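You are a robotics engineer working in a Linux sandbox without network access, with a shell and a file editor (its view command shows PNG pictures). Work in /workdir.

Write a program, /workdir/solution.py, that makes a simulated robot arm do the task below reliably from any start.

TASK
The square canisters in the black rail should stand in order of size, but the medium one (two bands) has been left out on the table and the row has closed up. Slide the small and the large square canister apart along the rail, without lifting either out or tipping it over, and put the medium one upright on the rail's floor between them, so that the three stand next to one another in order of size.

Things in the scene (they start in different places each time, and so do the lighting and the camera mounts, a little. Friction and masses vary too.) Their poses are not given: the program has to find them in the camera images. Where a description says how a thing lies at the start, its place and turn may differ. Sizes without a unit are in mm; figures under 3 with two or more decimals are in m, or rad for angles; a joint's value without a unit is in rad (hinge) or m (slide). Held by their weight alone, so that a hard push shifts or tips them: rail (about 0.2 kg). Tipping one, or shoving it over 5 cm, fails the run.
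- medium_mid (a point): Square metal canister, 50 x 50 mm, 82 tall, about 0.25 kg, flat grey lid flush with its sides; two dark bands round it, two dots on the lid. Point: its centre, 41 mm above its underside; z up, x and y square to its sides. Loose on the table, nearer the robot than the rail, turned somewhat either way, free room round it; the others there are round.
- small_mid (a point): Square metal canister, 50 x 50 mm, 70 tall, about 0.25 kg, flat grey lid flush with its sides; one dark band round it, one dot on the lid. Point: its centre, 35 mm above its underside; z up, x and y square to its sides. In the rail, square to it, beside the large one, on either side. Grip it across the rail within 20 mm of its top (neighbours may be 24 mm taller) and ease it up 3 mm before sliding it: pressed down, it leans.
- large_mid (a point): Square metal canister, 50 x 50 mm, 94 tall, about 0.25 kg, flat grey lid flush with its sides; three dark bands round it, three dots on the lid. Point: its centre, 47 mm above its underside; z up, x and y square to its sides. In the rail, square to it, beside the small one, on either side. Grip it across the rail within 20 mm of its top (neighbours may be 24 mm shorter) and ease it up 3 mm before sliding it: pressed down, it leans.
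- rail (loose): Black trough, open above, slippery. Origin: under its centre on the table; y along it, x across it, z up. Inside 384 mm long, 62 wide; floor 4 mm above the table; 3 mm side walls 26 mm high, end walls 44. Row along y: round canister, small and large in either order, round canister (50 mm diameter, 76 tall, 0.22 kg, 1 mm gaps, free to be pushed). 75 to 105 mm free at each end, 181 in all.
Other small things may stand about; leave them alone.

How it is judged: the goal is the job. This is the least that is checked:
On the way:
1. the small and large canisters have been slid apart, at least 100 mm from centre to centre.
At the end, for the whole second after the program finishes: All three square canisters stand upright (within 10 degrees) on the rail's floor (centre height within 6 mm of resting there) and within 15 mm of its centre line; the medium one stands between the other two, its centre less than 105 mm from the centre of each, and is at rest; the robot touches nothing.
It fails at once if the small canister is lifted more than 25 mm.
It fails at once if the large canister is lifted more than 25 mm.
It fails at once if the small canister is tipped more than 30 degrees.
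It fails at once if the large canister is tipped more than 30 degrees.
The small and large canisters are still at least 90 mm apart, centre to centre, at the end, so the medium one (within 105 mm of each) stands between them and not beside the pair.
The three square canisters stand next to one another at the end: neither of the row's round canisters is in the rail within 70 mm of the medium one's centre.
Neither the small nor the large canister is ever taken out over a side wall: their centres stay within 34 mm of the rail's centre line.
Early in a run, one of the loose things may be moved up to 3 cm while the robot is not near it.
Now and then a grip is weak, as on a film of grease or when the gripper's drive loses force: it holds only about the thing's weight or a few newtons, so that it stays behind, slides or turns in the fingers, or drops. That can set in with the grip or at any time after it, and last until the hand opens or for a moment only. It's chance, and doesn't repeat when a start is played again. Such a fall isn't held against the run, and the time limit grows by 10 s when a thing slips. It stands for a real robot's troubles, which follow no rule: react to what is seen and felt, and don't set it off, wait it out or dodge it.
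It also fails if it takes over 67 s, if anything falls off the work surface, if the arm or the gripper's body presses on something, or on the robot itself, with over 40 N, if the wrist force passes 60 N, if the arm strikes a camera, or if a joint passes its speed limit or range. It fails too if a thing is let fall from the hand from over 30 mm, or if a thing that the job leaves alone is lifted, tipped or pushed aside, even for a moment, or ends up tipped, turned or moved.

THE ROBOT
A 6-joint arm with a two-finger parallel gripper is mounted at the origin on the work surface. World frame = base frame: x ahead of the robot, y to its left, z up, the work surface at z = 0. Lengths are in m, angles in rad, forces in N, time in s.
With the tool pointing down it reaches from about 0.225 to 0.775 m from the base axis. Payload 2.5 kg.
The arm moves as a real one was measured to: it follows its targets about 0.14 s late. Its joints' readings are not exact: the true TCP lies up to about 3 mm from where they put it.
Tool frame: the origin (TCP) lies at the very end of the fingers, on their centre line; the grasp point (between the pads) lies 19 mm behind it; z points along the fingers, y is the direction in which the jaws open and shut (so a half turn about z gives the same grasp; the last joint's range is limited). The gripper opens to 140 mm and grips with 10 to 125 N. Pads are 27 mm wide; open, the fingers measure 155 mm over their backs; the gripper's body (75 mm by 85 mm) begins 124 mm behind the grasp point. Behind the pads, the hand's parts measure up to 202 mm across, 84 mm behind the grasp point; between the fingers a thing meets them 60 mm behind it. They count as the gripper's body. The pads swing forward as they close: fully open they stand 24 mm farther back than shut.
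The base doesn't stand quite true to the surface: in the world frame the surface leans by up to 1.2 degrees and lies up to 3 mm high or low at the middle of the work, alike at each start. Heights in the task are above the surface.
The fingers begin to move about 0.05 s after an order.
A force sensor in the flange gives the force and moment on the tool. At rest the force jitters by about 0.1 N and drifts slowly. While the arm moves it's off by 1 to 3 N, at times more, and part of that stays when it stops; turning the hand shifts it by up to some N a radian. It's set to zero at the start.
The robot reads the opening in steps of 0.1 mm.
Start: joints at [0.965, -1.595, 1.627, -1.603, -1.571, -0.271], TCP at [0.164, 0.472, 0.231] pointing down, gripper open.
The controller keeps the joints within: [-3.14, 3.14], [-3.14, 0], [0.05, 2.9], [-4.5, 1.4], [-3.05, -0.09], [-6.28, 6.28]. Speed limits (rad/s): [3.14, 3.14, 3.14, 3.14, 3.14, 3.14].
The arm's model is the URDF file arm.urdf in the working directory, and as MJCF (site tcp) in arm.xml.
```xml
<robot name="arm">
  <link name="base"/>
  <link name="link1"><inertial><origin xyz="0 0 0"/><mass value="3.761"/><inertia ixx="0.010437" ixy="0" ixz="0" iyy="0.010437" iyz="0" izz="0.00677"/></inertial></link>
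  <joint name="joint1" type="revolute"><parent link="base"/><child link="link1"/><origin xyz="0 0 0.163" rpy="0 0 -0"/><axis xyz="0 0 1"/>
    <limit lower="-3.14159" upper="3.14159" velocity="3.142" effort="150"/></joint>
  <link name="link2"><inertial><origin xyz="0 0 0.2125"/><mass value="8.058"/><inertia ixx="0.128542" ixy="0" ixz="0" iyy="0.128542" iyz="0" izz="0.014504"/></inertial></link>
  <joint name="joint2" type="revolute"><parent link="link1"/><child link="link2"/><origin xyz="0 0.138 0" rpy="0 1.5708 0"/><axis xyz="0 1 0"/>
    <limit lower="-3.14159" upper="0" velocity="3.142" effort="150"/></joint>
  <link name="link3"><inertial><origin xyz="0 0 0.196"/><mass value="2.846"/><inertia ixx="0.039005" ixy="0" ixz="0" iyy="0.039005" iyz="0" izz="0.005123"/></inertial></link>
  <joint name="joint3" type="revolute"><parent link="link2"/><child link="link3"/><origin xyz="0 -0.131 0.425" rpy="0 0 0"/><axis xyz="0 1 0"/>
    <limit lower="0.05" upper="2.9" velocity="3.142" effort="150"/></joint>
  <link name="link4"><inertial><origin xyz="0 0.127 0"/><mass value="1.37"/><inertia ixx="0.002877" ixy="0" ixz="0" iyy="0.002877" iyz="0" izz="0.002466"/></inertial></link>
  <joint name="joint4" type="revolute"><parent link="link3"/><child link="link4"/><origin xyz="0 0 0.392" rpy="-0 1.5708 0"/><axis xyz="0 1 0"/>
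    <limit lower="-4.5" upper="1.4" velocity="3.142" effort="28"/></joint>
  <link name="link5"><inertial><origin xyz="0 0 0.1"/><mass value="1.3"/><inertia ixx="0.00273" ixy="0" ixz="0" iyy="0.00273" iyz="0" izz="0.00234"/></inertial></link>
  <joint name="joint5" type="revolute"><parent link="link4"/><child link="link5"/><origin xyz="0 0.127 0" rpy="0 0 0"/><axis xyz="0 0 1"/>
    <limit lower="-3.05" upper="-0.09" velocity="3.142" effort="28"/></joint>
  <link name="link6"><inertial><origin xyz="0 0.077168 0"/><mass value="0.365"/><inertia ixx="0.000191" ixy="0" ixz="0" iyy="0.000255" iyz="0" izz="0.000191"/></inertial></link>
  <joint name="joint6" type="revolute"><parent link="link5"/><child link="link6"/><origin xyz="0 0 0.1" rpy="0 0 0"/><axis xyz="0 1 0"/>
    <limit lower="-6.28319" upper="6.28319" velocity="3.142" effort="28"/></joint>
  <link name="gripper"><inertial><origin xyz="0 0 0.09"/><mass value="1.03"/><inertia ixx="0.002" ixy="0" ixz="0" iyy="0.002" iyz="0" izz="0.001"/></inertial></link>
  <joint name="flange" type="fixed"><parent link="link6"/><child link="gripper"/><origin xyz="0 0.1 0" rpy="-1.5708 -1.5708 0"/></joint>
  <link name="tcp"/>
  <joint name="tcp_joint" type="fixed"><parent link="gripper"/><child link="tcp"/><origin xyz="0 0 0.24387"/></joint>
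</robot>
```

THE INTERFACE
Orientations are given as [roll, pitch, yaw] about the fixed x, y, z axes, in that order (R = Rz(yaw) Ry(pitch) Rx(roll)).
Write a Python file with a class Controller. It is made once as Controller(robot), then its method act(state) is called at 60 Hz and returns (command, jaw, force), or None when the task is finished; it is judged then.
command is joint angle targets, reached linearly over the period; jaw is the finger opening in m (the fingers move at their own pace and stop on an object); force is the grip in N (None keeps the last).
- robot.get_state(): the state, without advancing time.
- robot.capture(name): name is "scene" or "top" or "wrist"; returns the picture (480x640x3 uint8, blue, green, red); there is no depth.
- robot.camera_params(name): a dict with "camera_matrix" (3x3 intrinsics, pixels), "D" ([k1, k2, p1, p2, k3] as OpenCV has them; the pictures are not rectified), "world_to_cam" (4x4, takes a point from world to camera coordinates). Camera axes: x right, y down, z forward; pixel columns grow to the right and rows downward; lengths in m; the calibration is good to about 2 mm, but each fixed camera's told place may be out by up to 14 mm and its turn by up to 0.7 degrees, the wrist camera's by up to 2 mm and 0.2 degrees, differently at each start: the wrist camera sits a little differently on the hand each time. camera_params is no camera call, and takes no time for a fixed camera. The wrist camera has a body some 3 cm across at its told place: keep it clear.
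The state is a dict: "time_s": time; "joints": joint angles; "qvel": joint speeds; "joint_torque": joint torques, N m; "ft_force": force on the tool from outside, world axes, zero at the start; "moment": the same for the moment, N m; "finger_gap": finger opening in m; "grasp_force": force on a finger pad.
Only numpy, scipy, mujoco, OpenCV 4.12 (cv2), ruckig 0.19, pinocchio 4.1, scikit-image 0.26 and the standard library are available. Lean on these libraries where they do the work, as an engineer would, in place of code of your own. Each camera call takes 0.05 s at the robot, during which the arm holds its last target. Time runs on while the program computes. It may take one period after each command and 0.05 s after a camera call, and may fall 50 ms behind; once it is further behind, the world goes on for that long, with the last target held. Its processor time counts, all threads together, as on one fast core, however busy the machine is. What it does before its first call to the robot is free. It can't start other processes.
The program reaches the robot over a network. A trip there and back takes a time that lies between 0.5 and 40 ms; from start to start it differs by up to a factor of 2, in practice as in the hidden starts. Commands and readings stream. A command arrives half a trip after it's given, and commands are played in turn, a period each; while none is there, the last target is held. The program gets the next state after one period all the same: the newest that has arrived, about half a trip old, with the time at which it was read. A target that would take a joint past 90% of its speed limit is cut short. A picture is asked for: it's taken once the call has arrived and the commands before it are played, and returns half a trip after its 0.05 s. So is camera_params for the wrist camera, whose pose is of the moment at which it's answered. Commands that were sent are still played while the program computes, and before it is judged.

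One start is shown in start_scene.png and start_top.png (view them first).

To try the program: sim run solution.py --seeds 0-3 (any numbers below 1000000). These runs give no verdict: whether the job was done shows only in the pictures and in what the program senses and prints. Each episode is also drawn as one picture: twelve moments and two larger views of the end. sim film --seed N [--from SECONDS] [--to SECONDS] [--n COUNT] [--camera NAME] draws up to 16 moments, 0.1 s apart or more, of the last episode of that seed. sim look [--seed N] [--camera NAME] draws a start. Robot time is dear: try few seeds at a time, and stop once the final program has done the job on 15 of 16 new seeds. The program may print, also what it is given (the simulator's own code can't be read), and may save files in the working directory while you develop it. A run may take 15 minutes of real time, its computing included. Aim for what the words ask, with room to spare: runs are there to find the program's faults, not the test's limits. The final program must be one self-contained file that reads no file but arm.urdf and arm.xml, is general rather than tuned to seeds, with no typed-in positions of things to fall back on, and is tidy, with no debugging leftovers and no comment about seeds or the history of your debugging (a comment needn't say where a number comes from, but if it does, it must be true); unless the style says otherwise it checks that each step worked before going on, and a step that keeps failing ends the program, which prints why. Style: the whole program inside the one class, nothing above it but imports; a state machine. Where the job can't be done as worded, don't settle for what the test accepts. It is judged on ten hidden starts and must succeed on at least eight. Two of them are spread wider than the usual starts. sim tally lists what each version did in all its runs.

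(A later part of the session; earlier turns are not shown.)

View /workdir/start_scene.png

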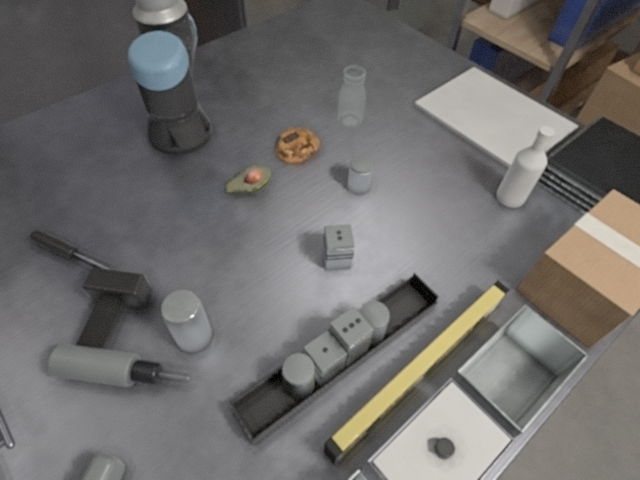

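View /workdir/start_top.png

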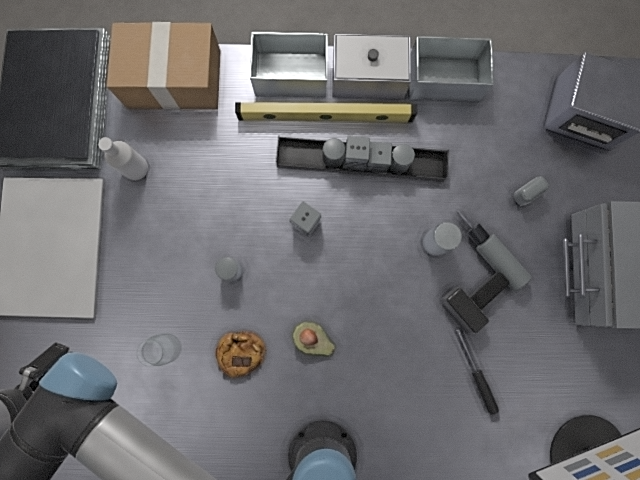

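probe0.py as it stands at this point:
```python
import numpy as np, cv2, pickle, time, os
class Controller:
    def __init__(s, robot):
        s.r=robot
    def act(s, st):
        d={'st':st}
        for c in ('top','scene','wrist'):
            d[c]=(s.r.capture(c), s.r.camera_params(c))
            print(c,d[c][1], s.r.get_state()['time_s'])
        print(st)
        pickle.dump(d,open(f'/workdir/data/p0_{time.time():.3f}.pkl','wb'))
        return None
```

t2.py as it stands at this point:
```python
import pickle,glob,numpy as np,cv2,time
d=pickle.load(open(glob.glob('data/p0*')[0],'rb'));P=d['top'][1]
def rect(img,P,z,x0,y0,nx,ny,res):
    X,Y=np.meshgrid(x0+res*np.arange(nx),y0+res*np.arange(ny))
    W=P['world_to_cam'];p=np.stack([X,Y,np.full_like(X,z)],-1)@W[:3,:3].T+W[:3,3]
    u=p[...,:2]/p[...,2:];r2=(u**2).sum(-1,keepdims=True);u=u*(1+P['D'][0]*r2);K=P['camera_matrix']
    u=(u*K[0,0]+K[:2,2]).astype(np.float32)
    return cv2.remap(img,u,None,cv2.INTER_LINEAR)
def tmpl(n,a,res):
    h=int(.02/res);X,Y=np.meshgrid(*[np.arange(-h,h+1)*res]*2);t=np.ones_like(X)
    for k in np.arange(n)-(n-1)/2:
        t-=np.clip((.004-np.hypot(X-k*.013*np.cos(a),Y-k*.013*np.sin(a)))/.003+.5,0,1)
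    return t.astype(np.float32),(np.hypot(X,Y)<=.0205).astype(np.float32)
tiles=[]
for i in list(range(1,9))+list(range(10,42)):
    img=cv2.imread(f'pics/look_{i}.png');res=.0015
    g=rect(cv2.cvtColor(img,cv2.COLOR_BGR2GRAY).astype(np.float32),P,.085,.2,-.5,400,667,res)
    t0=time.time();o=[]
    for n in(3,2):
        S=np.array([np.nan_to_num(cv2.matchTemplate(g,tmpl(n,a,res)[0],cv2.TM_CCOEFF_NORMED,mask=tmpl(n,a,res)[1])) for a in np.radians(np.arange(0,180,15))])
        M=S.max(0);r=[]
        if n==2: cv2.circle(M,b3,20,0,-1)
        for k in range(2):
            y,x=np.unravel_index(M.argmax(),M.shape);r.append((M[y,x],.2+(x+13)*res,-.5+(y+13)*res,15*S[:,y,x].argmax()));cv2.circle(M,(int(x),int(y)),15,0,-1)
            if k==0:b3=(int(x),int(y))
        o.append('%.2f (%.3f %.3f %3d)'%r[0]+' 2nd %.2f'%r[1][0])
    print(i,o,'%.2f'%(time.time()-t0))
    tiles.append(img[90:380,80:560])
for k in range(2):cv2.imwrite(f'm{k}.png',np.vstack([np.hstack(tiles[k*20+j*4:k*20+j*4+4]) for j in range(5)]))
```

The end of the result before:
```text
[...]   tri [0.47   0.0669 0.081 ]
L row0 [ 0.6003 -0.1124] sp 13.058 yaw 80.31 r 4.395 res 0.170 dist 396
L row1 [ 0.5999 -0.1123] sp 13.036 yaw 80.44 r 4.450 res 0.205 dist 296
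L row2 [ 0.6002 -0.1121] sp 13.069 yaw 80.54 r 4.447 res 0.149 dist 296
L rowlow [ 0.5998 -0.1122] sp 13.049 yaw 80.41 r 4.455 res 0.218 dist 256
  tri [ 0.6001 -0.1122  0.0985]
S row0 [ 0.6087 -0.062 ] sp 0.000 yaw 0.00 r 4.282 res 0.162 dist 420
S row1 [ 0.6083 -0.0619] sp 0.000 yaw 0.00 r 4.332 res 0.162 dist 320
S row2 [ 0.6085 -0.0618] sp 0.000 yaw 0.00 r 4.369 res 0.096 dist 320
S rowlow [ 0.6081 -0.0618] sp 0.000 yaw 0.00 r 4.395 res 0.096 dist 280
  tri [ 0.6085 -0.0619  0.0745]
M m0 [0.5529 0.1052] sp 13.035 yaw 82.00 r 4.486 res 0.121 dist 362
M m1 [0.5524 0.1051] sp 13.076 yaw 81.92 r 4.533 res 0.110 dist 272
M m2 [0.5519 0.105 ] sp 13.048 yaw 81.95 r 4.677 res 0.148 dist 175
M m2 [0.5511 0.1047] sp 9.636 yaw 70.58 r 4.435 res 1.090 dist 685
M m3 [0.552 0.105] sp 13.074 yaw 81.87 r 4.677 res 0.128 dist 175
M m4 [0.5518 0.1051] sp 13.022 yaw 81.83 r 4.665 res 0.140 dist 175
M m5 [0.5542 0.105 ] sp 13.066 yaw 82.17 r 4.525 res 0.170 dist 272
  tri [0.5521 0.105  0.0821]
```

```bash
cd /workdir; cat > solution.py <<'E'
import cv2
import mujoco
import numpy as np
import ruckig
from scipy.spatial.transform import Rotation


class Controller:
    """Opens a gap between the small and large canisters and stands the medium one in it.

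    A state machine: each state is a generator that yields one arm command per control
    period and returns the name of the next state. A state whose check fails raises
    StepFailed; the hand then backs off, looks again and retries.

    Hand poses are [x, y, z, yaw] of the TCP pointing down. Canisters are known by the dots
    on their lids, and their poses are [x, y, z, yaw] of the lid's centre and row of dots.
    """

    class StepFailed(Exception):
        """A step did not have the effect it should have had."""

    PERIOD = 1 / 60
    MAX_FAILURES = 4            # of any one state

    # The canisters and the rail.
    DOTS = {"small": 1, "medium": 2, "large": 3}
    HEIGHT = {"small": 0.070, "medium": 0.082, "large": 0.094}
    WIDTH = 0.050
    RAIL_FLOOR = 0.004
    DOT_RADIUS = 0.0045
    DOT_PITCH = 0.013
    LID_PATCH = 0.018           # radius of the part of a lid that is matched

    # The plan.
    ROW_PITCH = 0.056           # centre to centre in the finished row
    ROW_DEPTH = 0.033           # TCP below the lid of a canister that is slid
    MEDIUM_DEPTH = 0.049        # TCP below the medium lid; the tips clear the side walls
    EASE_UP = 0.003
    TRAVEL_Z = 0.235
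    VIEW_Z = 0.170
    CARRY_CLEARANCE = 0.145     # under the carried canister, to pass over things on the table
    JAW_OPEN = 0.070
    JAW_SHUT = 0.030
    GRIP_FORCE = 30.0

    def __init__(self, robot):
        cv2.setNumThreads(1)
        self.robot = robot
        self.model = mujoco.MjModel.from_xml_path("arm.xml")
        self.data = mujoco.MjData(self.model)
        self.state = None
        self.joints = None          # last commanded joint angles
        self.pose = None            # last commanded hand pose
        self.home = None
        self.jaw = self.JAW_OPEN
        self.lids = {}              # last known lid poses, by name
        self.slot = None            # lid pose that the medium canister should end at
        self.grip_pose = None       # hand pose at which the held canister was gripped
        self.grip_offset = None     # where its lid then lay in the hand
        self.machine = self._run()

    def act(self, state):
        self.state = state
        return next(self.machine, None)

    # ------------------------------------------------------------------ state machine

    def _run(self):
        self.joints = np.array(self.state["joints"], float)
        self.pose = self._measured_pose()
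        self.home = np.array([*self.pose[:2], self.TRAVEL_Z, self.pose[3]])
        states = {
            "survey": self._survey,
            "inspect_row": self._inspect_row,
            "slide_large": lambda: self._slide("large"),
            "slide_small": lambda: self._slide("small"),
            "find_medium": self._find_medium,
            "pick": self._pick,
            "carry": self._carry,
            "place": self._place,
        }
        failures = dict.fromkeys(states, 0)
        name = "survey"
        while name != "done":
            try:
                name = yield from states[name]()
            except self.StepFailed as why:
                failures[name] += 1
                print(f"{self.state['time_s']:.1f} s: {name} failed: {why}")
                yield from self._back_off()
                if failures[name] >= self.MAX_FAILURES:
                    print(f"Giving up: {name} failed {failures[name]} times, last because {why}.")
                    return
                name = "inspect_row" if self.lids else "survey"
        print(f"{self.state['time_s']:.1f} s: the three canisters stand in order in the rail.")

    def _survey(self):
        """Find the three lids roughly in the top camera, with the arm out of its way."""
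        self.lids = {}
        yield from self._travel(self.home)
        view = self._capture("top")
        lids = {}
        for name, centre, reach in (("large", (0.60, 0.0), (0.25, 0.40)),
                                    ("medium", (0.52, 0.0), (0.30, 0.48)),
                                    ("small", None, (0.14, 0.14))):
            guess = [*(centre or lids["large"][:2]), self.HEIGHT[name]]
            lids[name] = self._match_lid(view, name, guess, reach, 0.0015, lids.values())
            if lids[name] is None:
                raise self.StepFailed(f"the top camera does not show the {name} canister")
        self.lids = lids
        return "inspect_row"

    def _inspect_row(self):
        """Measure the row with the wrist camera and choose what is left to do."""
        middle = (self.lids["small"] + self.lids["large"]) / 2
        along = self._row_direction()
        yield from self._travel([*(middle[:2] - 0.03 * along), self.VIEW_Z, self._angle(along)])
        view = yield from self._look()
        large = self._measure_lid(view, "large", self.lids["large"], 0.07)
        small = None
        if large is not None:
            height = large[2] - self.HEIGHT["large"] + self.HEIGHT["small"]
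            guess = [*(self.lids["small"] + large - self.lids["large"])[:2], height]
            small = self._measure_lid(view, "small", guess, 0.05, [large])
        if small is None:
            self.lids = {}
            raise self.StepFailed("the small and large canisters are not where expected")
        self.lids.update(small=small, large=large)

        along = self._row_direction()
        floor = large[2] - self.HEIGHT["large"]
        middle = (small[:2] + large[:2]) / 2
        spread = np.linalg.norm(large[:2] - small[:2])
        if abs(spread - 2 * self.ROW_PITCH) > 0.004:
            if self.slot is None or np.linalg.norm(self.slot[:2] - middle) > self.WIDTH / 2:
                self.slot = np.array([*middle, floor + self.HEIGHT["medium"], self._angle(along)])
            off = {n: np.linalg.norm(self._goal(n) - self.lids[n][:2]) for n in ("large", "small")}
            return "slide_large" if off["large"] > min(0.003, off["small"]) else "slide_small"

        self.slot = np.array([*middle, floor + self.HEIGHT["medium"], self._angle(along)])
        medium = self._measure_lid(view, "medium", self.slot, 0.03, [small, large])
        if medium is None:
            return "find_medium"
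        self.lids["medium"] = medium
        return "done" if self._is_seated(medium) else "pick"

    def _slide(self, name):
        """Grip a canister of the row, ease it up and slide it away from the slot."""
        lid = self.lids[name]
        yield from self._grip(name, [*lid[:2], lid[2] - self.ROW_DEPTH, self.slot[3]])
        yield from self._shift([0, 0, self.EASE_UP], 0.02)
        try:
            # Short stages, so that a canister left behind is noticed before it can lean far.
            for _ in range(6):
                lid, slip = yield from self._look_in_hand(name)
                if np.linalg.norm(slip[:2]) > 0.003:
                    raise self.StepFailed(f"the {name} canister slipped in the fingers")
                rest = self._goal(name) - lid[:2]
                distance = np.linalg.norm(rest)
                if distance < 0.001:
                    break
                stage = rest / np.ceil(distance / 0.018)
                yield from self._shift([*stage, 0], 0.05, max_force=10.0)
            else:
                raise self.StepFailed(f"the {name} canister does not reach its place")
        finally:
            yield from self._touch_down(self.grip_pose[2] - 0.001)
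        yield from self._release()
        return "inspect_row"

    def _find_medium(self):
        """Fly to where the medium canister was last seen and find it with the wrist camera."""
        guess = self.lids["medium"]
        yaw = self._grasp_yaw(guess)
        yield from self._travel([*guess[:2], self.VIEW_Z, yaw])
        view = yield from self._look()
        guess = [*guess[:2], self.slot[2] - self.RAIL_FLOOR]
        lid = self._measure_lid(view, "medium", guess, 0.12, [self.lids["small"], self.lids["large"]])
        if lid is None:
            self.lids = {}
            raise self.StepFailed("the medium canister is not standing where expected")
        self.lids["medium"] = lid
        return "pick"

    def _pick(self):
        """Grip the medium canister, lift it a little and check that it came along."""
        lid = self.lids["medium"]
        yield from self._travel([*lid[:2], lid[2] + 0.05, self._grasp_yaw(lid)])
        view = yield from self._look()
        lid = self._measure_lid(view, "medium", lid, 0.01)
        if lid is None:
            raise self.StepFailed("the medium canister is not under the hand")
        self.lids["medium"] = lid
        yield from self._grip("medium", [*lid[:2], lid[2] - self.MEDIUM_DEPTH, self._grasp_yaw(lid)])
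        yield from self._shift([0, 0, 0.012], 0.05)
        _, slip = yield from self._look_in_hand("medium")
        if np.linalg.norm(slip) > 0.003 or not self._grip_is_firm():
            yield from self._touch_down(self.grip_pose[2] - 0.001)
            raise self.StepFailed("the grip on the medium canister is weak")
        return "carry"

    def _carry(self):
        """Take the medium canister over the slot."""
        height = self.grip_pose[2] + self.CARRY_CLEARANCE
        yield from self._move([*self.pose[:2], height, self.pose[3]], 0.25, 0.8, holding=True)
        yield from self._move([*self.slot[:2], height, self.slot[3]], 0.30, 0.8, holding=True)
        return "place"

    def _place(self):
        """Line the medium canister up with the slot and lower it onto the rail's floor."""
        for clearance in (self.HEIGHT["large"] + 0.012, 0.005):
            lid, slip = yield from self._look_in_hand("medium")
            error = self.slot - lid
            above = self.pose[2] + error[2] + clearance
            yield from self._move([*(self.pose[:2] + error[:2]), above, self.slot[3]],
                                  0.12, 0.8, max_force=10.0, holding=True)
        yield from self._touch_down(self.pose[2] - 0.009)
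        self.lids["medium"] = self.slot.copy()
        yield from self._release()
        return "inspect_row"

    def _back_off(self):
        """Let go and rise clear of the canisters."""
        yield from self._release()

    # ------------------------------------------------------------------ geometry of the task

    @staticmethod
    def _angle(direction):
        return np.arctan2(direction[1], direction[0])

    def _row_direction(self):
        """Unit vector along the rail, towards the robot's left."""
        along = self.lids["large"][:2] - self.lids["small"][:2]
        return along / np.linalg.norm(along) * np.sign(along[1])

    @staticmethod
    def _relative(point, frame):
        """A point's position in the axes of an [x, y, z, yaw] frame."""
        return Rotation.from_euler("z", -frame[3]).apply(point[:3] - frame[:3])

    def _goal(self, name):
        """Where the small or large canister should stand, beside the slot."""
        side = np.sign(self._relative(self.lids[name], self.slot)[0])
        along = np.array([np.cos(self.slot[3]), np.sin(self.slot[3])])
        return self.slot[:2] + side * self.ROW_PITCH * along

    def _is_seated(self, lid):
        return np.all(np.abs(self._relative(lid, self.slot)) < (0.008, 0.008, 0.006))

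    def _grasp_yaw(self, lid):
        """The hand's yaw, square to the canister's sides, that is nearest the rail's direction."""
        return self.slot[3] + (lid[3] - self.slot[3] + np.pi / 4) % (np.pi / 2) - np.pi / 4

    # ------------------------------------------------------------------ gripping

    def _grip(self, name, pose):
        """Come down around a canister, shut the jaws on it and note how it lies in the hand."""
        clear = max(self.lids["large"][2], self.lids[name][2]) + 0.015
        if np.linalg.norm(self.pose[:2] - pose[:2]) > 0.003:
            yield from self._move([*pose[:2], clear, pose[3]])
        yield from self._move(pose, 0.15, max_force=12.0)
        yield from self._settle()
        self.jaw = self.JAW_SHUT
        yield from self._wait(0.35)
        if abs(self.state["finger_gap"] - self.WIDTH) > 0.004:
            raise self.StepFailed(f"the jaws did not shut squarely on the {name} canister")
        view = yield from self._look()
        lid = self._measure_lid(view, name, self.lids[name], 0.012)
        if lid is None:
            raise self.StepFailed(f"the {name} canister is not seen between the fingers")
        self.grip_pose = self._measured_pose()
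        self.grip_offset = self._relative(lid, self.grip_pose)

    def _grip_is_firm(self):
        return self.state["grasp_force"] > self.GRIP_FORCE / 2

    def _look_in_hand(self, name):
        """The held canister's lid pose, and how far it has slipped since it was gripped."""
        view = yield from self._look()
        hand = self._measured_pose()
        guess = hand[:3] + Rotation.from_euler("z", hand[3]).apply(self.grip_offset)
        lid = self._measure_lid(view, name, guess, 0.025)
        if lid is None:
            raise self.StepFailed(f"the {name} canister is no longer seen in the hand")
        self.lids[name] = lid
        return lid, self._relative(lid, hand) - self.grip_offset

    def _touch_down(self, lowest):
        """Creep down until the held canister is felt to stand, or the TCP is at `lowest`."""
        yield from self._settle()
        free = self.state["ft_force"][2]
        while self.pose[2] > lowest:
            if self.state["ft_force"][2] - free > 4.0:
                self.pose[2] = self._measured_pose()[2]
                yield self._command(self.pose)
                break
            yield self._command(self.pose - [0, 0, 0.006 * self.PERIOD, 0])
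        yield from self._wait(0.15)

    def _release(self):
        self.jaw = self.JAW_OPEN
        yield from self._wait(0.3)
        if self.pose[2] < self.VIEW_Z:
            yield from self._move([*self.pose[:2], self.VIEW_Z - 0.04, self.pose[3]], 0.3)

    # ------------------------------------------------------------------ motion

    def _forward(self, joints):
        self.data.qpos[:] = joints
        mujoco.mj_kinematics(self.model, self.data)
        mujoco.mj_comPos(self.model, self.data)
        return self.data.site_xpos[0].copy(), self.data.site_xmat[0].reshape(3, 3).copy()

    def _measured_pose(self):
        position, axes = self._forward(self.state["joints"])
        yaw = self._angle(axes[:, 0])
        return np.array([*position, (yaw + np.pi / 2) % (2 * np.pi) - np.pi / 2])

    def _command(self, pose):
        """The command that puts the hand at a pose close to the last one."""
        axes = Rotation.from_euler("xyz", [np.pi, 0, pose[3]]).as_matrix()
        jacobian = np.zeros((6, 6))
        for _ in range(2):
            position, current = self._forward(self.joints)
            mujoco.mj_jacSite(self.model, self.data, jacobian[:3], jacobian[3:], 0)
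            error = np.r_[pose[:3] - position, Rotation.from_matrix(axes @ current.T).as_rotvec()]
            damped = jacobian @ jacobian.T + 1e-5 * np.eye(6)
            self.joints = self.joints + jacobian.T @ np.linalg.solve(damped, error)
        self.pose = np.array(pose, float)
        return self.joints, self.jaw, self.GRIP_FORCE

    def _wait(self, seconds):
        for _ in range(round(seconds / self.PERIOD)):
            yield self._command(self.pose)

    def _settle(self):
        """Wait for the arm to catch up with its target."""
        for _ in range(40):
            yield self._command(self.pose)
            lag = np.linalg.norm(self._measured_pose()[:3] - self.pose[:3])
            if lag < 0.0007 and np.abs(self.state["qvel"]).max() < 0.01:
                return

    def _move(self, target, speed=0.5, acceleration=1.5, max_force=25.0, holding=False):
        """Move in a straight line; fail on meeting resistance or on losing the load."""
        request = ruckig.InputParameter(4)
        request.current_position = list(self.pose)
        request.target_position = list(target)
        request.max_velocity = [speed] * 3 + [1.5]
        request.max_acceleration = [acceleration] * 3 + [4.0]
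        request.max_jerk = [8.0] * 3 + [30.0]
        request.synchronization = ruckig.Synchronization.Phase
        path = ruckig.Trajectory(4)
        ruckig.Ruckig(4).calculate(request, path)
        free = np.array(self.state["ft_force"])
        for time in np.arange(0, path.duration, self.PERIOD) + self.PERIOD:
            yield self._command(np.array(path.at_time(min(time, path.duration))[0]))
            if np.linalg.norm(self.state["ft_force"] - free) > max_force:
                yield self._command(self._measured_pose())
                raise self.StepFailed("the hand met resistance")
            if holding and self.state["finger_gap"] < self.WIDTH - 0.008:
                self.lids["medium"][:2] = self._measured_pose()[:2]
                raise self.StepFailed("the canister fell from the hand")

    def _shift(self, offset, speed, **limits):
        yield from self._move(self.pose + [*offset, 0], speed, **limits)

    def _travel(self, target):
        """Move the empty hand; long trips pass high above the table."""
        if np.linalg.norm(self.pose[:2] - target[:2]) > 0.4:
            yield from self._move([*self.pose[:2], self.TRAVEL_Z, self.pose[3]])
            yield from self._move([*target[:2], self.TRAVEL_Z, target[3]])
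        elif np.linalg.norm(self.pose[:2] - target[:2]) > 0.12:
            yield from self._move([*self.pose[:2], max(self.pose[2], target[2]), self.pose[3]])
        yield from self._move(target)

    # ------------------------------------------------------------------ vision

    def _capture(self, camera):
        """A grey picture and the camera's parameters."""
        grey = cv2.cvtColor(self.robot.capture(camera), cv2.COLOR_BGR2GRAY)
        return grey.astype(np.float32), self.robot.camera_params(camera)

    def _look(self):
        yield from self._settle()
        return self._capture("wrist")

    @staticmethod
    def _sample(view, x, y, z):
        """The picture's brightness at a grid of points on the level plane at height z."""
        grey, camera = view
        pose, matrix = np.asarray(camera["world_to_cam"]), np.asarray(camera["camera_matrix"])
        k1, k2, p1, p2, k3 = camera["D"]
        u, v, w = (row[0] * x + row[1] * y + (row[2] * z + row[3]) for row in pose[:3])
        u, v = u / w, v / w
        r2 = u * u + v * v
        radial = 1 + r2 * (k1 + r2 * (k2 + r2 * k3))
        column = matrix[0, 0] * (u * radial + 2 * p1 * u * v + p2 * (r2 + 2 * u * u)) + matrix[0, 2]
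        line = matrix[1, 1] * (v * radial + 2 * p2 * u * v + p1 * (r2 + 2 * v * v)) + matrix[1, 2]
        return cv2.remap(grey, column.astype(np.float32), line.astype(np.float32), cv2.INTER_CUBIC)

    def _dot_centres(self, name, yaw):
        """The dots' positions about the centre of a lid."""
        steps = np.arange(self.DOTS[name]) - (self.DOTS[name] - 1) / 2
        return np.outer(steps * self.DOT_PITCH, [np.cos(yaw), np.sin(yaw)])

    def _match_lid(self, view, name, guess, reach, step, others=()):
        """The best match for a lid's dots within `reach` (x, y) of a guess, or None."""
        x, y = np.meshgrid(*(c + np.arange(-r - 0.025, r + 0.025, step) for c, r in zip(guess, reach)))
        plane = np.maximum(self._sample(view, x, y, guess[2]), 1.0)
        # Dividing by the picture with its dots filled in takes out shading and shadows.
        size = int(1.5 * self.DOT_RADIUS / step) * 2 + 1
        disc = cv2.getStructuringElement(cv2.MORPH_ELLIPSE, (size, size))
        dark = 1 - plane / cv2.morphologyEx(plane, cv2.MORPH_CLOSE, disc)

        half = int(self.LID_PATCH / step)
        u, v = np.meshgrid(*[np.arange(-half, half + 1) * step] * 2)
        mask = np.hypot(u, v) <= self.LID_PATCH
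        weights = (mask / mask.sum()).astype(np.float32)
        variance = cv2.filter2D(dark * dark, -1, weights) - cv2.filter2D(dark, -1, weights) ** 2
        yaws = np.radians(np.arange(0, 180, 12) if self.DOTS[name] > 1 else [0])
        scores = []
        for yaw in yaws:
            pattern = sum(np.clip((self.DOT_RADIUS - np.hypot(u - a, v - b)) / (2 * step) + 0.5, 0, 1)
                          for a, b in self._dot_centres(name, yaw))
            pattern = (pattern - pattern[mask].mean()) / pattern[mask].std()
            scores.append(cv2.filter2D(dark, -1, (pattern * weights).astype(np.float32)))
        score = np.max(scores, axis=0) / np.sqrt(np.maximum(variance, 0.03 ** 2))
        score[(np.abs(x - guess[0]) > reach[0]) | (np.abs(y - guess[1]) > reach[1])] = 0
        for other in others:
            score[np.hypot(x - other[0], y - other[1]) < 0.7 * self.WIDTH] = 0
        best = np.unravel_index(score.argmax(), score.shape)
        self.score = score[best]
        if score[best] < 0.75:
            return None
        return np.array([x[best], y[best], guess[2], yaws[np.argmax([s[best] for s in scores])]])

    def _fit_dot(self, view, centre, z):
        """Refine a dot's centre by fitting a circle to its outline."""
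        angles = np.linspace(0, 2 * np.pi, 40, endpoint=False)
        circle = np.c_[np.cos(angles), np.sin(angles), np.ones_like(angles)]
        radii = np.linspace(0.5, 1.45, 44) * self.DOT_RADIUS
        for _ in range(4):
            rays = self._sample(view, centre[0] + np.outer(circle[:, 0], radii),
                                centre[1] + np.outer(circle[:, 1], radii), z)
            rise = np.diff(rays, axis=1)
            weight = np.maximum(rise - 0.4 * rise.max(axis=1, keepdims=True), 1e-9)
            outline = weight @ (radii[1:] + radii[:-1]) / 2 / weight.sum(axis=1)
            centre = centre + np.linalg.lstsq(circle, outline, rcond=None)[0][:2]
        return centre

    def _measure_lid(self, view, name, guess, reach, others=()):
        """A lid's pose from a wrist picture, or None.

        The spacing of the dots gives the height; a lid with one dot keeps the guessed height.
        """
        lid = self._match_lid(view, name, guess, (reach, reach), 0.001, others)
        if lid is None:
            return None
        dots = np.array([self._fit_dot(view, lid[:2] + offset, lid[2])
                         for offset in self._dot_centres(name, lid[3])])
        lid[:2] = dots.mean(axis=0)
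        if len(dots) > 1:
            span = dots[-1] - dots[0]
            scale = self.DOT_PITCH * (len(dots) - 1) / np.linalg.norm(span)
            eye = np.linalg.inv(view[1]["world_to_cam"])[:3, 3]
            lid = np.array([*(eye + scale * (lid[:3] - eye)), self._angle(span)])
        return lid
E
cat > mkdev.py <<'E'
import sys
src=open('solution.py').read().replace('class Controller:','class Base:')
src+='''

import pickle, time as _t
np.set_printoptions(precision=4,suppress=True,linewidth=150)
class Controller(Base):
    def __init__(s,r):
        s.shots=[];s.log=[];s.id=None;s.txt=[]
        super().__init__(r)
    def act(s,st):
        o=super().act(st)
        s.log.append((st,s.pose.copy(),s.jaw))
        if o is None or (st['time_s']>66 and len(s.log)%200==0):
            s.id=s.id or f'{_t.time():.2f}'
            pickle.dump((s.shots,s.log,s.txt),open(f'/workdir/data/d_{s.id}.pkl','wb'))
            if o is None: print('log',s.id,{k:v for k,v in s.lids.items()})
        return o
    def _capture(s,c):
        v=super()._capture(c); s.shots.append((s.state['time_s'],c,v[0].astype(np.uint8),v[1],s.pose.copy())); return v
    def _measure_lid(s,view,name,*a,**k):
        l=super()._measure_lid(view,name,*a,**k)
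        s.txt.append('%.1f %s %s sc %.2f gap %.4f gf %.1f F %s'%(s.state['time_s'],name,l,getattr(s,'score',0),s.state['finger_gap'],s.state['grasp_force'],s.state['ft_force'].round(1)))
        return l
'''
open('dev.py','w').write(src)
E
cat > t5.py <<'E'
import pickle,glob,numpy as np,cv2,time
from solution import Controller
np.set_printoptions(precision=3,suppress=True,linewidth=150)
P=pickle.load(open(glob.glob('data/p0*')[0],'rb'))['top'][1]
c=Controller(None)
for i in list(range(1,9))+list(range(10,42)):
    v=(cv2.imread(f'pics/look_{i}.png',0).astype(np.float32),P);lids={};o=[];t0=time.time()
    for name, centre, reach in (("large", (0.60, 0.0), (0.25, 0.40)),("medium", (0.52, 0.0), (0.30, 0.48)),("small", None, (0.14, 0.14))):
        g=[*(centre or lids["large"][:2]), c.HEIGHT[name]]
        l=c._match_lid(v,name,g,reach,.0015,lids.values());s=c.score
        if l is None: o.append('NONE %.2f'%s);continue
        lids[name]=l;c._match_lid(v,name,g,reach,.0015,lids.values());o.append('%s %.2f/%.2f'%(l[:2],s,c.score))
    print(i,*o,'%.2f'%((time.time()-t0)/2))
E
python t5.py
```

```text
1 [0.52 0.04] 0.91/0.78 [0.387 0.285] 0.94/0.78 [0.531 0.091] 0.91/0.77 0.34
2 [0.522 0.147] 0.90/0.79 [0.371 0.212] 0.96/0.79 [0.531 0.097] 0.92/0.76 0.31
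3 [ 0.601 -0.113] 0.88/0.81 [0.546 0.092] 0.93/0.76 [ 0.612 -0.063] 0.95/0.65 0.32
4 [ 0.586 -0.095] 0.90/0.79 [0.476 0.047] 0.95/0.77 [ 0.586 -0.044] 0.94/0.82 0.33
5 [0.681 0.069] 0.93/0.79 [ 0.464 -0.327] 0.94/0.82 [0.67  0.019] 0.94/0.71 0.32
6 [ 0.631 -0.059] 0.97/0.79 [ 0.558 -0.285] 0.96/0.82 [ 0.636 -0.008] 0.93/0.61 0.32
7 [0.544 0.025] 0.96/0.78 [ 0.551 -0.282] 0.96/0.75 [0.549 0.076] 0.92/0.72 0.31
8 [0.528 0.069] 0.92/0.80 [ 0.51  -0.259] 0.95/0.80 [0.52  0.018] 0.95/0.82 0.31
10 [ 0.597 -0.024] 0.96/0.80 [ 0.491 -0.045] 0.95/0.81 [0.594 0.027] 0.96/0.80 0.31
11 [ 0.648 -0.095] 0.93/0.82 [0.509 0.224] 0.94/0.76 [ 0.642 -0.045] 0.96/0.64 0.31
12 [ 0.666 -0.054] 0.90/0.80 [0.593 0.063] 0.94/0.81 [ 0.658 -0.104] 0.94/0.74 0.31
13 [ 0.487 -0.063] 0.92/0.80 [0.434 0.231] 0.93/0.80 [ 0.478 -0.113] 0.93/0.69 0.29
14 [0.658 0.075] 0.92/0.81 [0.557 0.135] 0.93/0.75 [0.649 0.025] 0.91/0.63 0.29
15 [0.694 0.082] 0.94/0.80 [0.545 0.287] 0.95/0.77 [0.69  0.031] 0.87/0.62 0.28
16 [ 0.663 -0.071] 0.96/0.78 [ 0.452 -0.322] 0.95/0.78 [ 0.669 -0.12 ] 0.97/0.68 0.30
17 [ 0.664 -0.06 ] 0.89/0.79 [ 0.513 -0.21 ] 0.90/0.78 [ 0.654 -0.11 ] 0.94/0.59 0.31
18 [ 0.579 -0.117] 0.93/0.83 [0.477 0.177] 0.93/0.82 [ 0.576 -0.17 ] 0.96/0.64 0.29
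19 [ 0.553 -0.083] 0.95/0.80 [ 0.453 -0.325] 0.94/0.77 [ 0.549 -0.134] 0.93/0.65 0.30
20 [ 0.564 -0.012] 0.92/0.79 [0.47  0.107] 0.93/0.80 [ 0.553 -0.062] 0.95/0.77 0.29
21 [ 0.511 -0.018] 0.88/0.79 [0.354 0.261] 0.93/0.78 [ 0.502 -0.066] 0.92/0.82 0.30
22 [0.669 0.006] 0.90/0.78 [0.507 0.048] 0.95/0.81 [0.669 0.057] 0.86/0.66 0.30
23 [ 0.582 -0.026] 0.95/0.78 [0.404 0.338] 0.94/0.79 [0.589 0.025] 0.91/0.76 0.32
24 [ 0.607 -0.084] 0.93/0.78 [0.492 0.071] 0.94/0.80 [ 0.61  -0.137] 0.84/0.72 0.33
25 [0.615 0.094] 0.93/0.78 [ 0.512 -0.249] 0.96/0.81 [0.606 0.045] 0.94/0.76 0.31
26 [ 0.555 -0.104] 0.90/0.80 [0.384 0.24 ] 0.94/0.74 [ 0.556 -0.053] 0.92/0.79 0.31
27 [ 0.57 -0.17] 0.93/0.77 [ 0.456 -0.064] 0.95/0.79 [ 0.571 -0.12 ] 0.95/0.78 0.32
28 [ 0.658 -0.087] 0.92/0.81 [0.509 0.17 ] 0.94/0.81 [ 0.661 -0.138] 0.95/0.65 0.32
29 [ 0.667 -0.092] 0.97/0.81 [ 0.528 -0.31 ] 0.95/0.82 [ 0.663 -0.141] 0.94/0.66 0.30
30 [ 0.703 -0.075] 0.94/0.80 [ 0.446 -0.148] 0.95/0.73 [ 0.693 -0.125] 0.94/0.66 0.31
31 [ 0.522 -0.089] 0.93/0.81 [0.44  0.146] 0.95/0.77 [ 0.517 -0.141] 0.90/0.76 0.31
32 [0.535 0.079] 0.93/0.82 [ 0.531 -0.246] 0.95/0.77 [0.532 0.13 ] 0.82/0.74 0.32
33 [ 0.501 -0.051] 0.94/0.79 [0.389 0.242] 0.90/0.80 [ 0.498 -0.101] 0.94/0.70 0.32
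34 [ 0.595 -0.051] 0.93/0.77 [ 0.473 -0.105] 0.96/0.82 [ 0.598 -0.   ] 0.94/0.71 0.32
35 [0.678 0.055] 0.93/0.78 [ 0.363 -0.27 ] 0.95/0.79 [0.672 0.003] 0.94/0.74 0.33
36 [0.627 0.1  ] 0.92/0.77 [ 0.506 -0.01 ] 0.93/0.77 [0.625 0.15 ] 0.81/0.65 0.32
37 [0.529 0.027] 0.93/0.79 [ 0.42  -0.132] 0.95/0.78 [0.52  0.078] 0.93/0.75 0.31
38 [0.595 0.073] 0.96/0.79 [0.428 0.2  ] 0.96/0.78 [0.592 0.024] 0.93/0.77 0.30
39 [ 0.675 -0.146] 0.94/0.79 [0.513 0.18 ] 0.95/0.78 [ 0.67  -0.095] 0.96/0.66 0.30
40 [ 0.682 -0.153] 0.87/0.78 [ 0.392 -0.318] 0.94/0.77 [ 0.682 -0.204] 0.92/0.63 0.31
41 [0.528 0.102] 0.93/0.81 [ 0.441 -0.121] 0.95/0.79 [0.532 0.151] 0.80/0.76 0.30
```

```bash
cd /workdir; python - <<'E'
s=open('solution.py').read()
a=s.index('        # Dividing by the picture'); b=s.index('        score[(np.abs(x')
s=s[:a]+'''        if shadows:
            # Dividing by the picture with its dots filled in takes out the fingers' shadows.
            size = int(1.5 * self.DOT_RADIUS / step) * 2 + 1
            disc = cv2.getStructuringElement(cv2.MORPH_ELLIPSE, (size, size))
            plane = plane / cv2.morphologyEx(plane, cv2.MORPH_CLOSE, disc)

        # Correlation with the dots at every turn; a faint pattern scores low.
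        half = int(self.LID_PATCH / step)
        u, v = np.meshgrid(*[np.arange(-half, half + 1) * step] * 2)
        mask = np.hypot(u, v) <= self.LID_PATCH
        weights = (mask / mask.sum()).astype(np.float32)
        mean = cv2.filter2D(plane, -1, weights)
        deviation = np.sqrt(np.maximum(cv2.filter2D(plane * plane, -1, weights) - mean * mean, 0))
        yaws = np.radians(np.arange(0, 180, 12) if self.DOTS[name] > 1 else [0])
        scores = []
        for yaw in yaws:
            dots = sum(np.clip((self.DOT_RADIUS - np.hypot(u - a, v - b)) / (2 * step) + 0.5, 0, 1)
                       for a, b in self._dot_centres(name, yaw))
            contrast = dots[mask].std()
            kernel = (weights * (dots[mask].mean() - dots) / contrast).astype(np.float32)
            scores.append(cv2.filter2D(plane, -1, kernel))
        score = np.max(scores, axis=0) / np.maximum(deviation, 0.25 * contrast * mean)
'''+s[b:]
s=s.replace('def _match_lid(self, view, name, guess, reach, step, others=()):','def _match_lid(self, view, name, guess, reach, step, others, shadows=False):')
s=s.replace('(reach, reach), 0.001, others)','(reach, reach), 0.001, others, shadows=True)')
open('solution.py','w').write(s)
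E
python t5.py | awk '{o="";for(i=1;i<=NF;i++) if($i~/\//||$i~/NONE/) o=o" "$i; print $1,o}'
```

```text
1  0.91/0.77 0.93/0.69 0.88/0.75
2  0.91/0.76 0.95/0.72 0.75/0.75
3  0.88/0.77 0.93/0.72 0.91/0.57
4  0.89/0.74 0.95/0.76 0.90/0.72
5  0.93/0.76 0.94/0.70 0.89/0.63
6  0.97/0.76 0.96/0.75 0.88/0.58
7  0.96/0.77 0.96/0.70 0.84/0.71
8  0.93/0.75 0.95/0.65 0.89/0.66
10  0.96/0.79 0.94/0.76 0.79/0.76
11  0.93/0.77 0.94/0.75 0.93/0.55
12  0.89/0.78 0.94/0.70 0.79/0.71
13  0.92/0.76 0.93/0.73 0.86/0.67
14  0.92/0.77 0.92/0.72 0.87/0.54
15  0.94/0.76 0.93/0.71 NONE
16  0.96/0.76 0.95/0.67 0.89/0.54
17  0.89/0.74 0.89/0.63 0.86/0.43
18  0.93/0.80 0.92/0.74 0.91/0.60
19  0.95/0.77 0.94/0.68 NONE
20  0.91/0.75 0.93/0.70 0.87/0.74
21  0.89/0.77 0.92/0.69 0.85/0.65
22  0.90/0.77 0.95/0.73 0.77/0.61
23  0.95/0.73 0.94/0.67 0.85/0.55
24  0.93/0.77 0.94/0.68 NONE
25  0.93/0.77 0.96/0.65 0.90/0.66
26  0.90/0.78 0.94/0.73 0.88/0.75
27  0.92/0.78 0.95/0.65 0.89/0.56
28  0.92/0.75 0.94/0.65 0.89/0.59
29  0.97/0.76 0.96/0.68 0.87/0.49
30  0.94/0.76 0.95/0.65 0.88/0.57
31  0.93/0.75 0.95/0.74 NONE
32  0.93/0.77 0.95/0.67 NONE
33  0.94/0.74 0.91/0.76 0.90/0.69
34  0.93/0.76 0.96/0.72 0.89/0.64
35  0.94/0.76 0.94/0.69 0.90/0.71
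36  0.92/0.77 0.94/0.67 NONE
37  0.93/0.75 0.95/0.66 0.91/0.69
38  0.96/0.75 0.96/0.70 0.85/0.60
39  0.94/0.77 0.95/0.72 0.91/0.60
40  0.86/0.76 0.94/0.65 0.79/0.48
41  0.93/0.76 0.94/0.67 NONE
```

```bash
cd /workdir; python - <<'E'
s=open('solution.py').read()
def rep(a,b):
    global s
    assert s.count(a)==1,a
    s=s.replace(a,b)
a=s.index('    def _survey'); b=s.index('        along = self._row_direction()\n        floor')
s=s[:a]+'''    def _survey(self):
        """Find the large and medium lids roughly in the top camera, the arm out of its way."""
        yield from self._travel(self.home)
        view = self._capture("top")
        lids = {}
        for name in ("large", "medium"):
            area = [*self.WORK_CENTRE, self.HEIGHT[name], 0.0]
            lids[name] = self._match_lid(view, name, area, self.WORK_REACH, 0.0015, lids.values())
            if lids[name] is None:
                raise self.StepFailed(f"the top camera does not show the {name} canister")
        self.lids = lids
        return "inspect_row"

    def _inspect_row(self):
        """Measure the row with the wrist camera and choose what is left to do."""
        large = self.lids["large"]
        row = large if self.slot is None else self.slot
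        behind = row[:2] - 0.03 * self._direction(row[3])
        yield from self._travel([*behind, self.VIEW_Z, row[3]])
        view = yield from self._look()
        large = self._measure_lid(view, "large", large, (0.07, 0.07))
        small = None
        if large is not None:
            guess = large + [0, 0, self.HEIGHT["small"] - self.HEIGHT["large"], 0]
            small = self._measure_lid(view, "small", guess, (0.14, 0.02), [large])
        if small is None:
            self.lids = {}
            raise self.StepFailed("the small and large canisters are not where expected")
        self.lids.update(small=small, large=large)

'''+s[b:]
rep('''    # The plan.
''','''    # The part of the table that is searched: its centre and half sizes.
    WORK_CENTRE = (0.53, 0.0)
    WORK_REACH = (0.30, 0.48)

    # The plan.
''')
rep('self.slot, 0.03, [small','self.slot, (0.03, 0.03), [small')
rep('''guess = [*guess[:2], self.slot[2] - self.RAIL_FLOOR]
        lid = self._measure_lid(view, "medium", guess, 0.12, [''','''guess = [*guess[:2], self.slot[2] - self.RAIL_FLOOR, yaw]
        lid = self._measure_lid(view, "medium", guess, (0.12, 0.12), [''')
rep('lid, 0.01)','lid, (0.01, 0.01))')
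rep('self.lids[name], 0.012)','self.lids[name], (0.012, 0.012))')
rep('''        guess = hand[:3] + Rotation.from_euler("z", hand[3]).apply(self.grip_offset)
        lid = self._measure_lid(view, name, guess, 0.025)''','''        guess = hand + [*Rotation.from_euler("z", hand[3]).apply(self.grip_offset), 0]
        lid = self._measure_lid(view, name, guess, (0.03, 0.01))''')
rep('''    def _row_direction''','''    @staticmethod
    def _direction(angle):
        return np.array([np.cos(angle), np.sin(angle)])

    def _row_direction''')
rep('''        along = np.array([np.cos(self.slot[3]), np.sin(self.slot[3])])
        return self.slot[:2] + side * self.ROW_PITCH * along''','''        return self.slot[:2] + side * self.ROW_PITCH * self._direction(self.slot[3])''')
rep('[np.cos(yaw), np.sin(yaw)])','self._direction(yaw))')
rep('''        """The best match for a lid's dots within `reach` (x, y) of a guess, or None."""
        x, y = np.meshgrid(*(c + np.arange(-r - 0.025, r + 0.025, step) for c, r in zip(guess, reach)))
''','''        """The best match for a lid's dots within `reach` (along, across) of a guess, or None."""
        along, across = np.meshgrid(*(np.arange(-r - 0.025, r + 0.025, step) for r in reach))
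        cos, sin = self._direction(guess[3])
        x, y = guess[0] + cos * along - sin * across, guess[1] + sin * along + cos * across
''')
rep('score[(np.abs(x - guess[0]) > reach[0]) | (np.abs(y - guess[1]) > reach[1])] = 0','score[(np.abs(along) > reach[0]) | (np.abs(across) > reach[1])] = 0')
rep('''        return np.array([x[best], y[best], guess[2], yaws[np.argmax([s[best] for s in scores])]])''','''        yaw = guess[3] + yaws[np.argmax([s[best] for s in scores])]
        return np.array([x[best], y[best], guess[2], yaw % np.pi])''')
rep('(reach, reach), 0.001','reach, 0.001')
rep('self._angle(span)])','self._angle(span) % np.pi])')
rep('if score[best] < 0.75','if score[best] < 0.8')
open('solution.py','w').write(s)
E
cat > show.py <<'E'
import pickle,sys,glob
f=glob.glob(f'data/d_{sys.argv[1]}*')[0]
shots,log,txt=pickle.load(open(f,'rb'));print('\n'.join(txt))
E
python mkdev.py; sim run dev.py --seeds 0-1
```

```text
seed 0: ran (50.41 s, 0.88 s of it while the program computed)
  peaks (forces smoothed over 0.04 s; joint_speed as a share of its limit): {'wrist_N': 5.98, 'joint_speed': 0.65}
  printed:
    26.6 s: pick failed: the medium canister is not seen between the fingers
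    33.7 s: pick failed: the medium canister is not seen between the fingers
    40.8 s: pick failed: the medium canister is not seen between the fingers
    47.9 s: pick failed: the medium canister is not seen between the fingers
    Giving up: pick failed 4 times, last because the medium canister is not seen between the fingers.
    log 1799217435.39 {'large': array([0.505 , 0.0084, 0.1   , 1.3613]), 'medium': array([0.3798, 0.2644, 0.0855, 0.8927]), 'small': array([0.5262, 0.1185, 0.076 , 1.3613])}
seed 1: ran (18.9 s, 1.32 s of it while the program computed)
  peaks (forces smoothed over 0.04 s; joint_speed as a share of its limit): {'wrist_N': 2.67, 'joint_speed': 0.67}
  printed:
    2.8 s: inspect_row failed: the small and large canisters are not where expected
    7.6 s: inspect_row failed: the small and large canisters are not where expected
    12.4 s: inspect_row failed: the small and large canisters are not where expected
    17.2 s: inspect_row failed: the small and large canisters are not where expected
    Giving up: inspect_row failed 4 times, last because the small and large canisters are not where expected.
    log 1799217389.57 {}
seed 0 drawn, picture: /workdir/pics/film_5_0.png
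seed 1 drawn, picture: /workdir/pics/film_5_1.png
2 run
```

```bash
cd /workdir; python show.py 1799217435; python show.py 1799217389; python -c "
import pickle,glob,cv2,numpy as np
a=pickle.load(open(glob.glob('data/d_1799217435*')[0],'rb'))[0];b=pickle.load(open(glob.glob('data/d_1799217389*')[0],'rb'))[0]
print([round(s[0],1) for s in a])
im=[a[i][2] for i in (1,2,7,11,14)]+[b[1][2]]
cv2.imwrite('m.png',np.vstack([np.hstack(im[:3]),np.hstack(im[3:])]))"
```

View /workdir/m.png

```text
3.0 large [0.5103 0.0383 0.1    1.3754] sc 0.88 gap 0.0700 gf 0.0 F [-2.6 -0.   0.5]
3.0 small [0.5199 0.0884 0.076  1.3754] sc 0.94 gap 0.0700 gf 0.0 F [-2.6 -0.   0.5]
5.0 large [0.5106 0.0383 0.0997 1.3762] sc 0.87 gap 0.0490 gf 31.6 F [-1.8  0.4  2.8]
5.5 large [0.5103 0.0384 0.1021 1.3774] sc 0.88 gap 0.0490 gf 31.5 F [-1.8  0.1 -2.3]
6.3 large [0.5073 0.0235 0.0987 1.3831] sc 0.87 gap 0.0490 gf 30.3 F [-1.7  1.5 -0.9]
7.1 large [0.5046 0.0083 0.0985 1.3831] sc 0.87 gap 0.0490 gf 30.3 F [-1.6  1.7  0.2]
9.7 large [0.5066 0.0118 0.1001 1.3587] sc 0.93 gap 0.0700 gf 0.0 F [-1.8 -0.3 -0.4]
9.7 small [0.5197 0.0886 0.0761 1.3587] sc 0.94 gap 0.0700 gf 0.0 F [-1.8 -0.3 -0.4]
11.7 large [0.5069 0.0116 0.1001 1.3668] sc 0.87 gap 0.0491 gf 31.0 F [-2.   0.5  3.3]
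12.2 large [0.5067 0.0118 0.1027 1.367 ] sc 0.88 gap 0.0491 gf 30.6 F [-1.9  0.5 -2.5]
12.8 large [0.5046 0.0084 0.1026 1.3666] sc 0.89 gap 0.0491 gf 30.5 F [-1.7  1.1 -2.2]
15.4 large [0.5047 0.0084 0.0993 1.3599] sc 0.93 gap 0.0700 gf 0.0 F [-1.5 -0.3 -0.5]
15.4 small [0.5196 0.0885 0.0753 1.3599] sc 0.93 gap 0.0700 gf 0.0 F [-1.5 -0.3 -0.5]
17.5 small [0.5198 0.0883 0.0753 1.3599] sc 0.88 gap 0.0490 gf 31.8 F [-1.5  0.2  2.9]
18.0 small [0.5195 0.0882 0.0776 1.3816] sc 0.88 gap 0.0490 gf 31.4 F [-1.8  0.5 -2.7]
18.8 small [0.5225 0.1032 0.0779 1.3817] sc 0.88 gap 0.0490 gf 31.4 F [-2.3 -0.3 -2.8]
19.5 small [0.5256 0.1183 0.0778 1.3816] sc 0.87 gap 0.0490 gf 31.4 F [-1.7 -0.5 -2.4]
22.4 large [0.5048 0.0083 0.1    1.3631] sc 0.93 gap 0.0700 gf 0.0 F [-1.7  1.1 -0.3]
22.4 small [0.5262 0.1185 0.076  1.3631] sc 0.94 gap 0.0700 gf 0.0 F [-1.7  1.1 -0.3]
22.4 medium None sc 0.60 gap 0.0700 gf 0.0 F [-1.7  1.1 -0.3]
23.9 medium [0.3785 0.2657 0.0867 0.8878] sc 0.95 gap 0.0700 gf 0.0 F [ 4.1 -1.7 -0.3]
24.9 medium [0.3784 0.2652 0.086  0.8894] sc 0.93 gap 0.0700 gf 0.0 F [ 3.  -0.6  0.2]
26.6 medium None sc 0.71 gap 0.0494 gf 30.9 F [ 3.2 -1.1  2.5]
29.6 large [0.505  0.0085 0.1004 1.3632] sc 0.93 gap 0.0700 gf 0.0 F [-2.2  0.8 -0.3]
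29.6 small [0.5263 0.1185 0.0764 1.3632] sc 0.96 gap 0.0700 gf 0.0 F [-2.2  0.8 -0.3]
29.6 medium None sc 0.60 gap 0.0700 gf 0.0 F [-2.2  0.8 -0.3]
31.1 medium [0.379  0.2653 0.0867 0.8893] sc 0.96 gap 0.0700 gf 0.0 F [ 3.4 -1.5 -0.1]
32.0 medium [0.3793 0.2653 0.0877 0.889 ] sc 0.94 gap 0.0700 gf 0.0 F [ 3.6 -1.   0.6]
33.7 medium None sc 0.72 gap 0.0494 gf 30.9 F [ 3.6 -0.6  2.2]
36.7 large [0.505  0.0085 0.1003 1.3622] sc 0.93 gap 0.0700 gf 0.0 F [-1.8  0.8  0.1]
36.7 small [0.5263 0.1185 0.0763 1.3622] sc 0.95 gap 0.0700 gf 0.0 F [-1.8  0.8  0.1]
36.7 medium None sc 0.59 gap 0.0700 gf 0.0 F [-1.8  0.8  0.1]
38.1 medium [0.3796 0.2651 0.087  0.8916] sc 0.94 gap 0.0700 gf 0.0 F [ 3.4 -1.5 -0.2]
39.1 medium [0.3796 0.2648 0.0865 0.8903] sc 0.94 gap 0.0700 gf 0.0 F [ 3.1 -0.2  0.3]
40.8 medium None sc 0.73 gap 0.0494 gf 30.9 F [ 3.4 -0.5  2.5]
43.8 large [0.505  0.0084 0.1    1.3613] sc 0.94 gap 0.0700 gf 0.0 F [-2.2  1.   0.3]
43.8 small [0.5262 0.1185 0.076  1.3613] sc 0.95 gap 0.0700 gf 0.0 F [-2.2  1.   0.3]
43.8 medium None sc 0.58 gap 0.0700 gf 0.0 F [-2.2  1.   0.3]
45.3 medium [0.3801 0.2648 0.087  0.8953] sc 0.94 gap 0.0700 gf 0.0 F [ 3.3 -1.5 -0.3]
46.2 medium [0.3798 0.2644 0.0855 0.8927] sc 0.94 gap 0.0700 gf 0.0 F [ 3.2 -1.2  0.5]
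47.9 medium None sc 0.72 gap 0.0494 gf 30.9 F [ 3.4 -1.   1.8]
2.8 large [0.5177 0.1532 0.1006 1.748 ] sc 0.89 gap 0.0700 gf 0.0 F [2.  2.8 0.2]
2.8 small None sc 0.75 gap 0.0700 gf 0.0 F [2.  2.8 0.2]
7.6 large [0.5177 0.1531 0.1005 1.7478] sc 0.89 gap 0.0700 gf 0.0 F [1.7 2.6 0.3]
7.6 small None sc 0.74 gap 0.0700 gf 0.0 F [1.7 2.6 0.3]
12.4 large [0.5177 0.1531 0.1004 1.747 ] sc 0.89 gap 0.0700 gf 0.0 F [1.9 2.4 0.8]
12.4 small None sc 0.74 gap 0.0700 gf 0.0 F [1.9 2.4 0.8]
17.2 large [0.5177 0.1532 0.1007 1.7471] sc 0.89 gap 0.0700 gf 0.0 F [2.1 3.1 0.2]
17.2 small None sc 0.74 gap 0.0700 gf 0.0 F [2.1 3.1 0.2]
[0.2, 3.0, 5.0, 5.5, 6.3, 7.1, 9.7, 11.7, 12.2, 12.8, 15.4, 17.5, 18.0, 18.8, 19.5, 22.4, 23.9, 24.9, 26.6, 29.6, 31.1, 32.0, 33.7, 36.7, 38.1, 39.1, 40.8, 43.8, 45.3, 46.2, 47.9]
```

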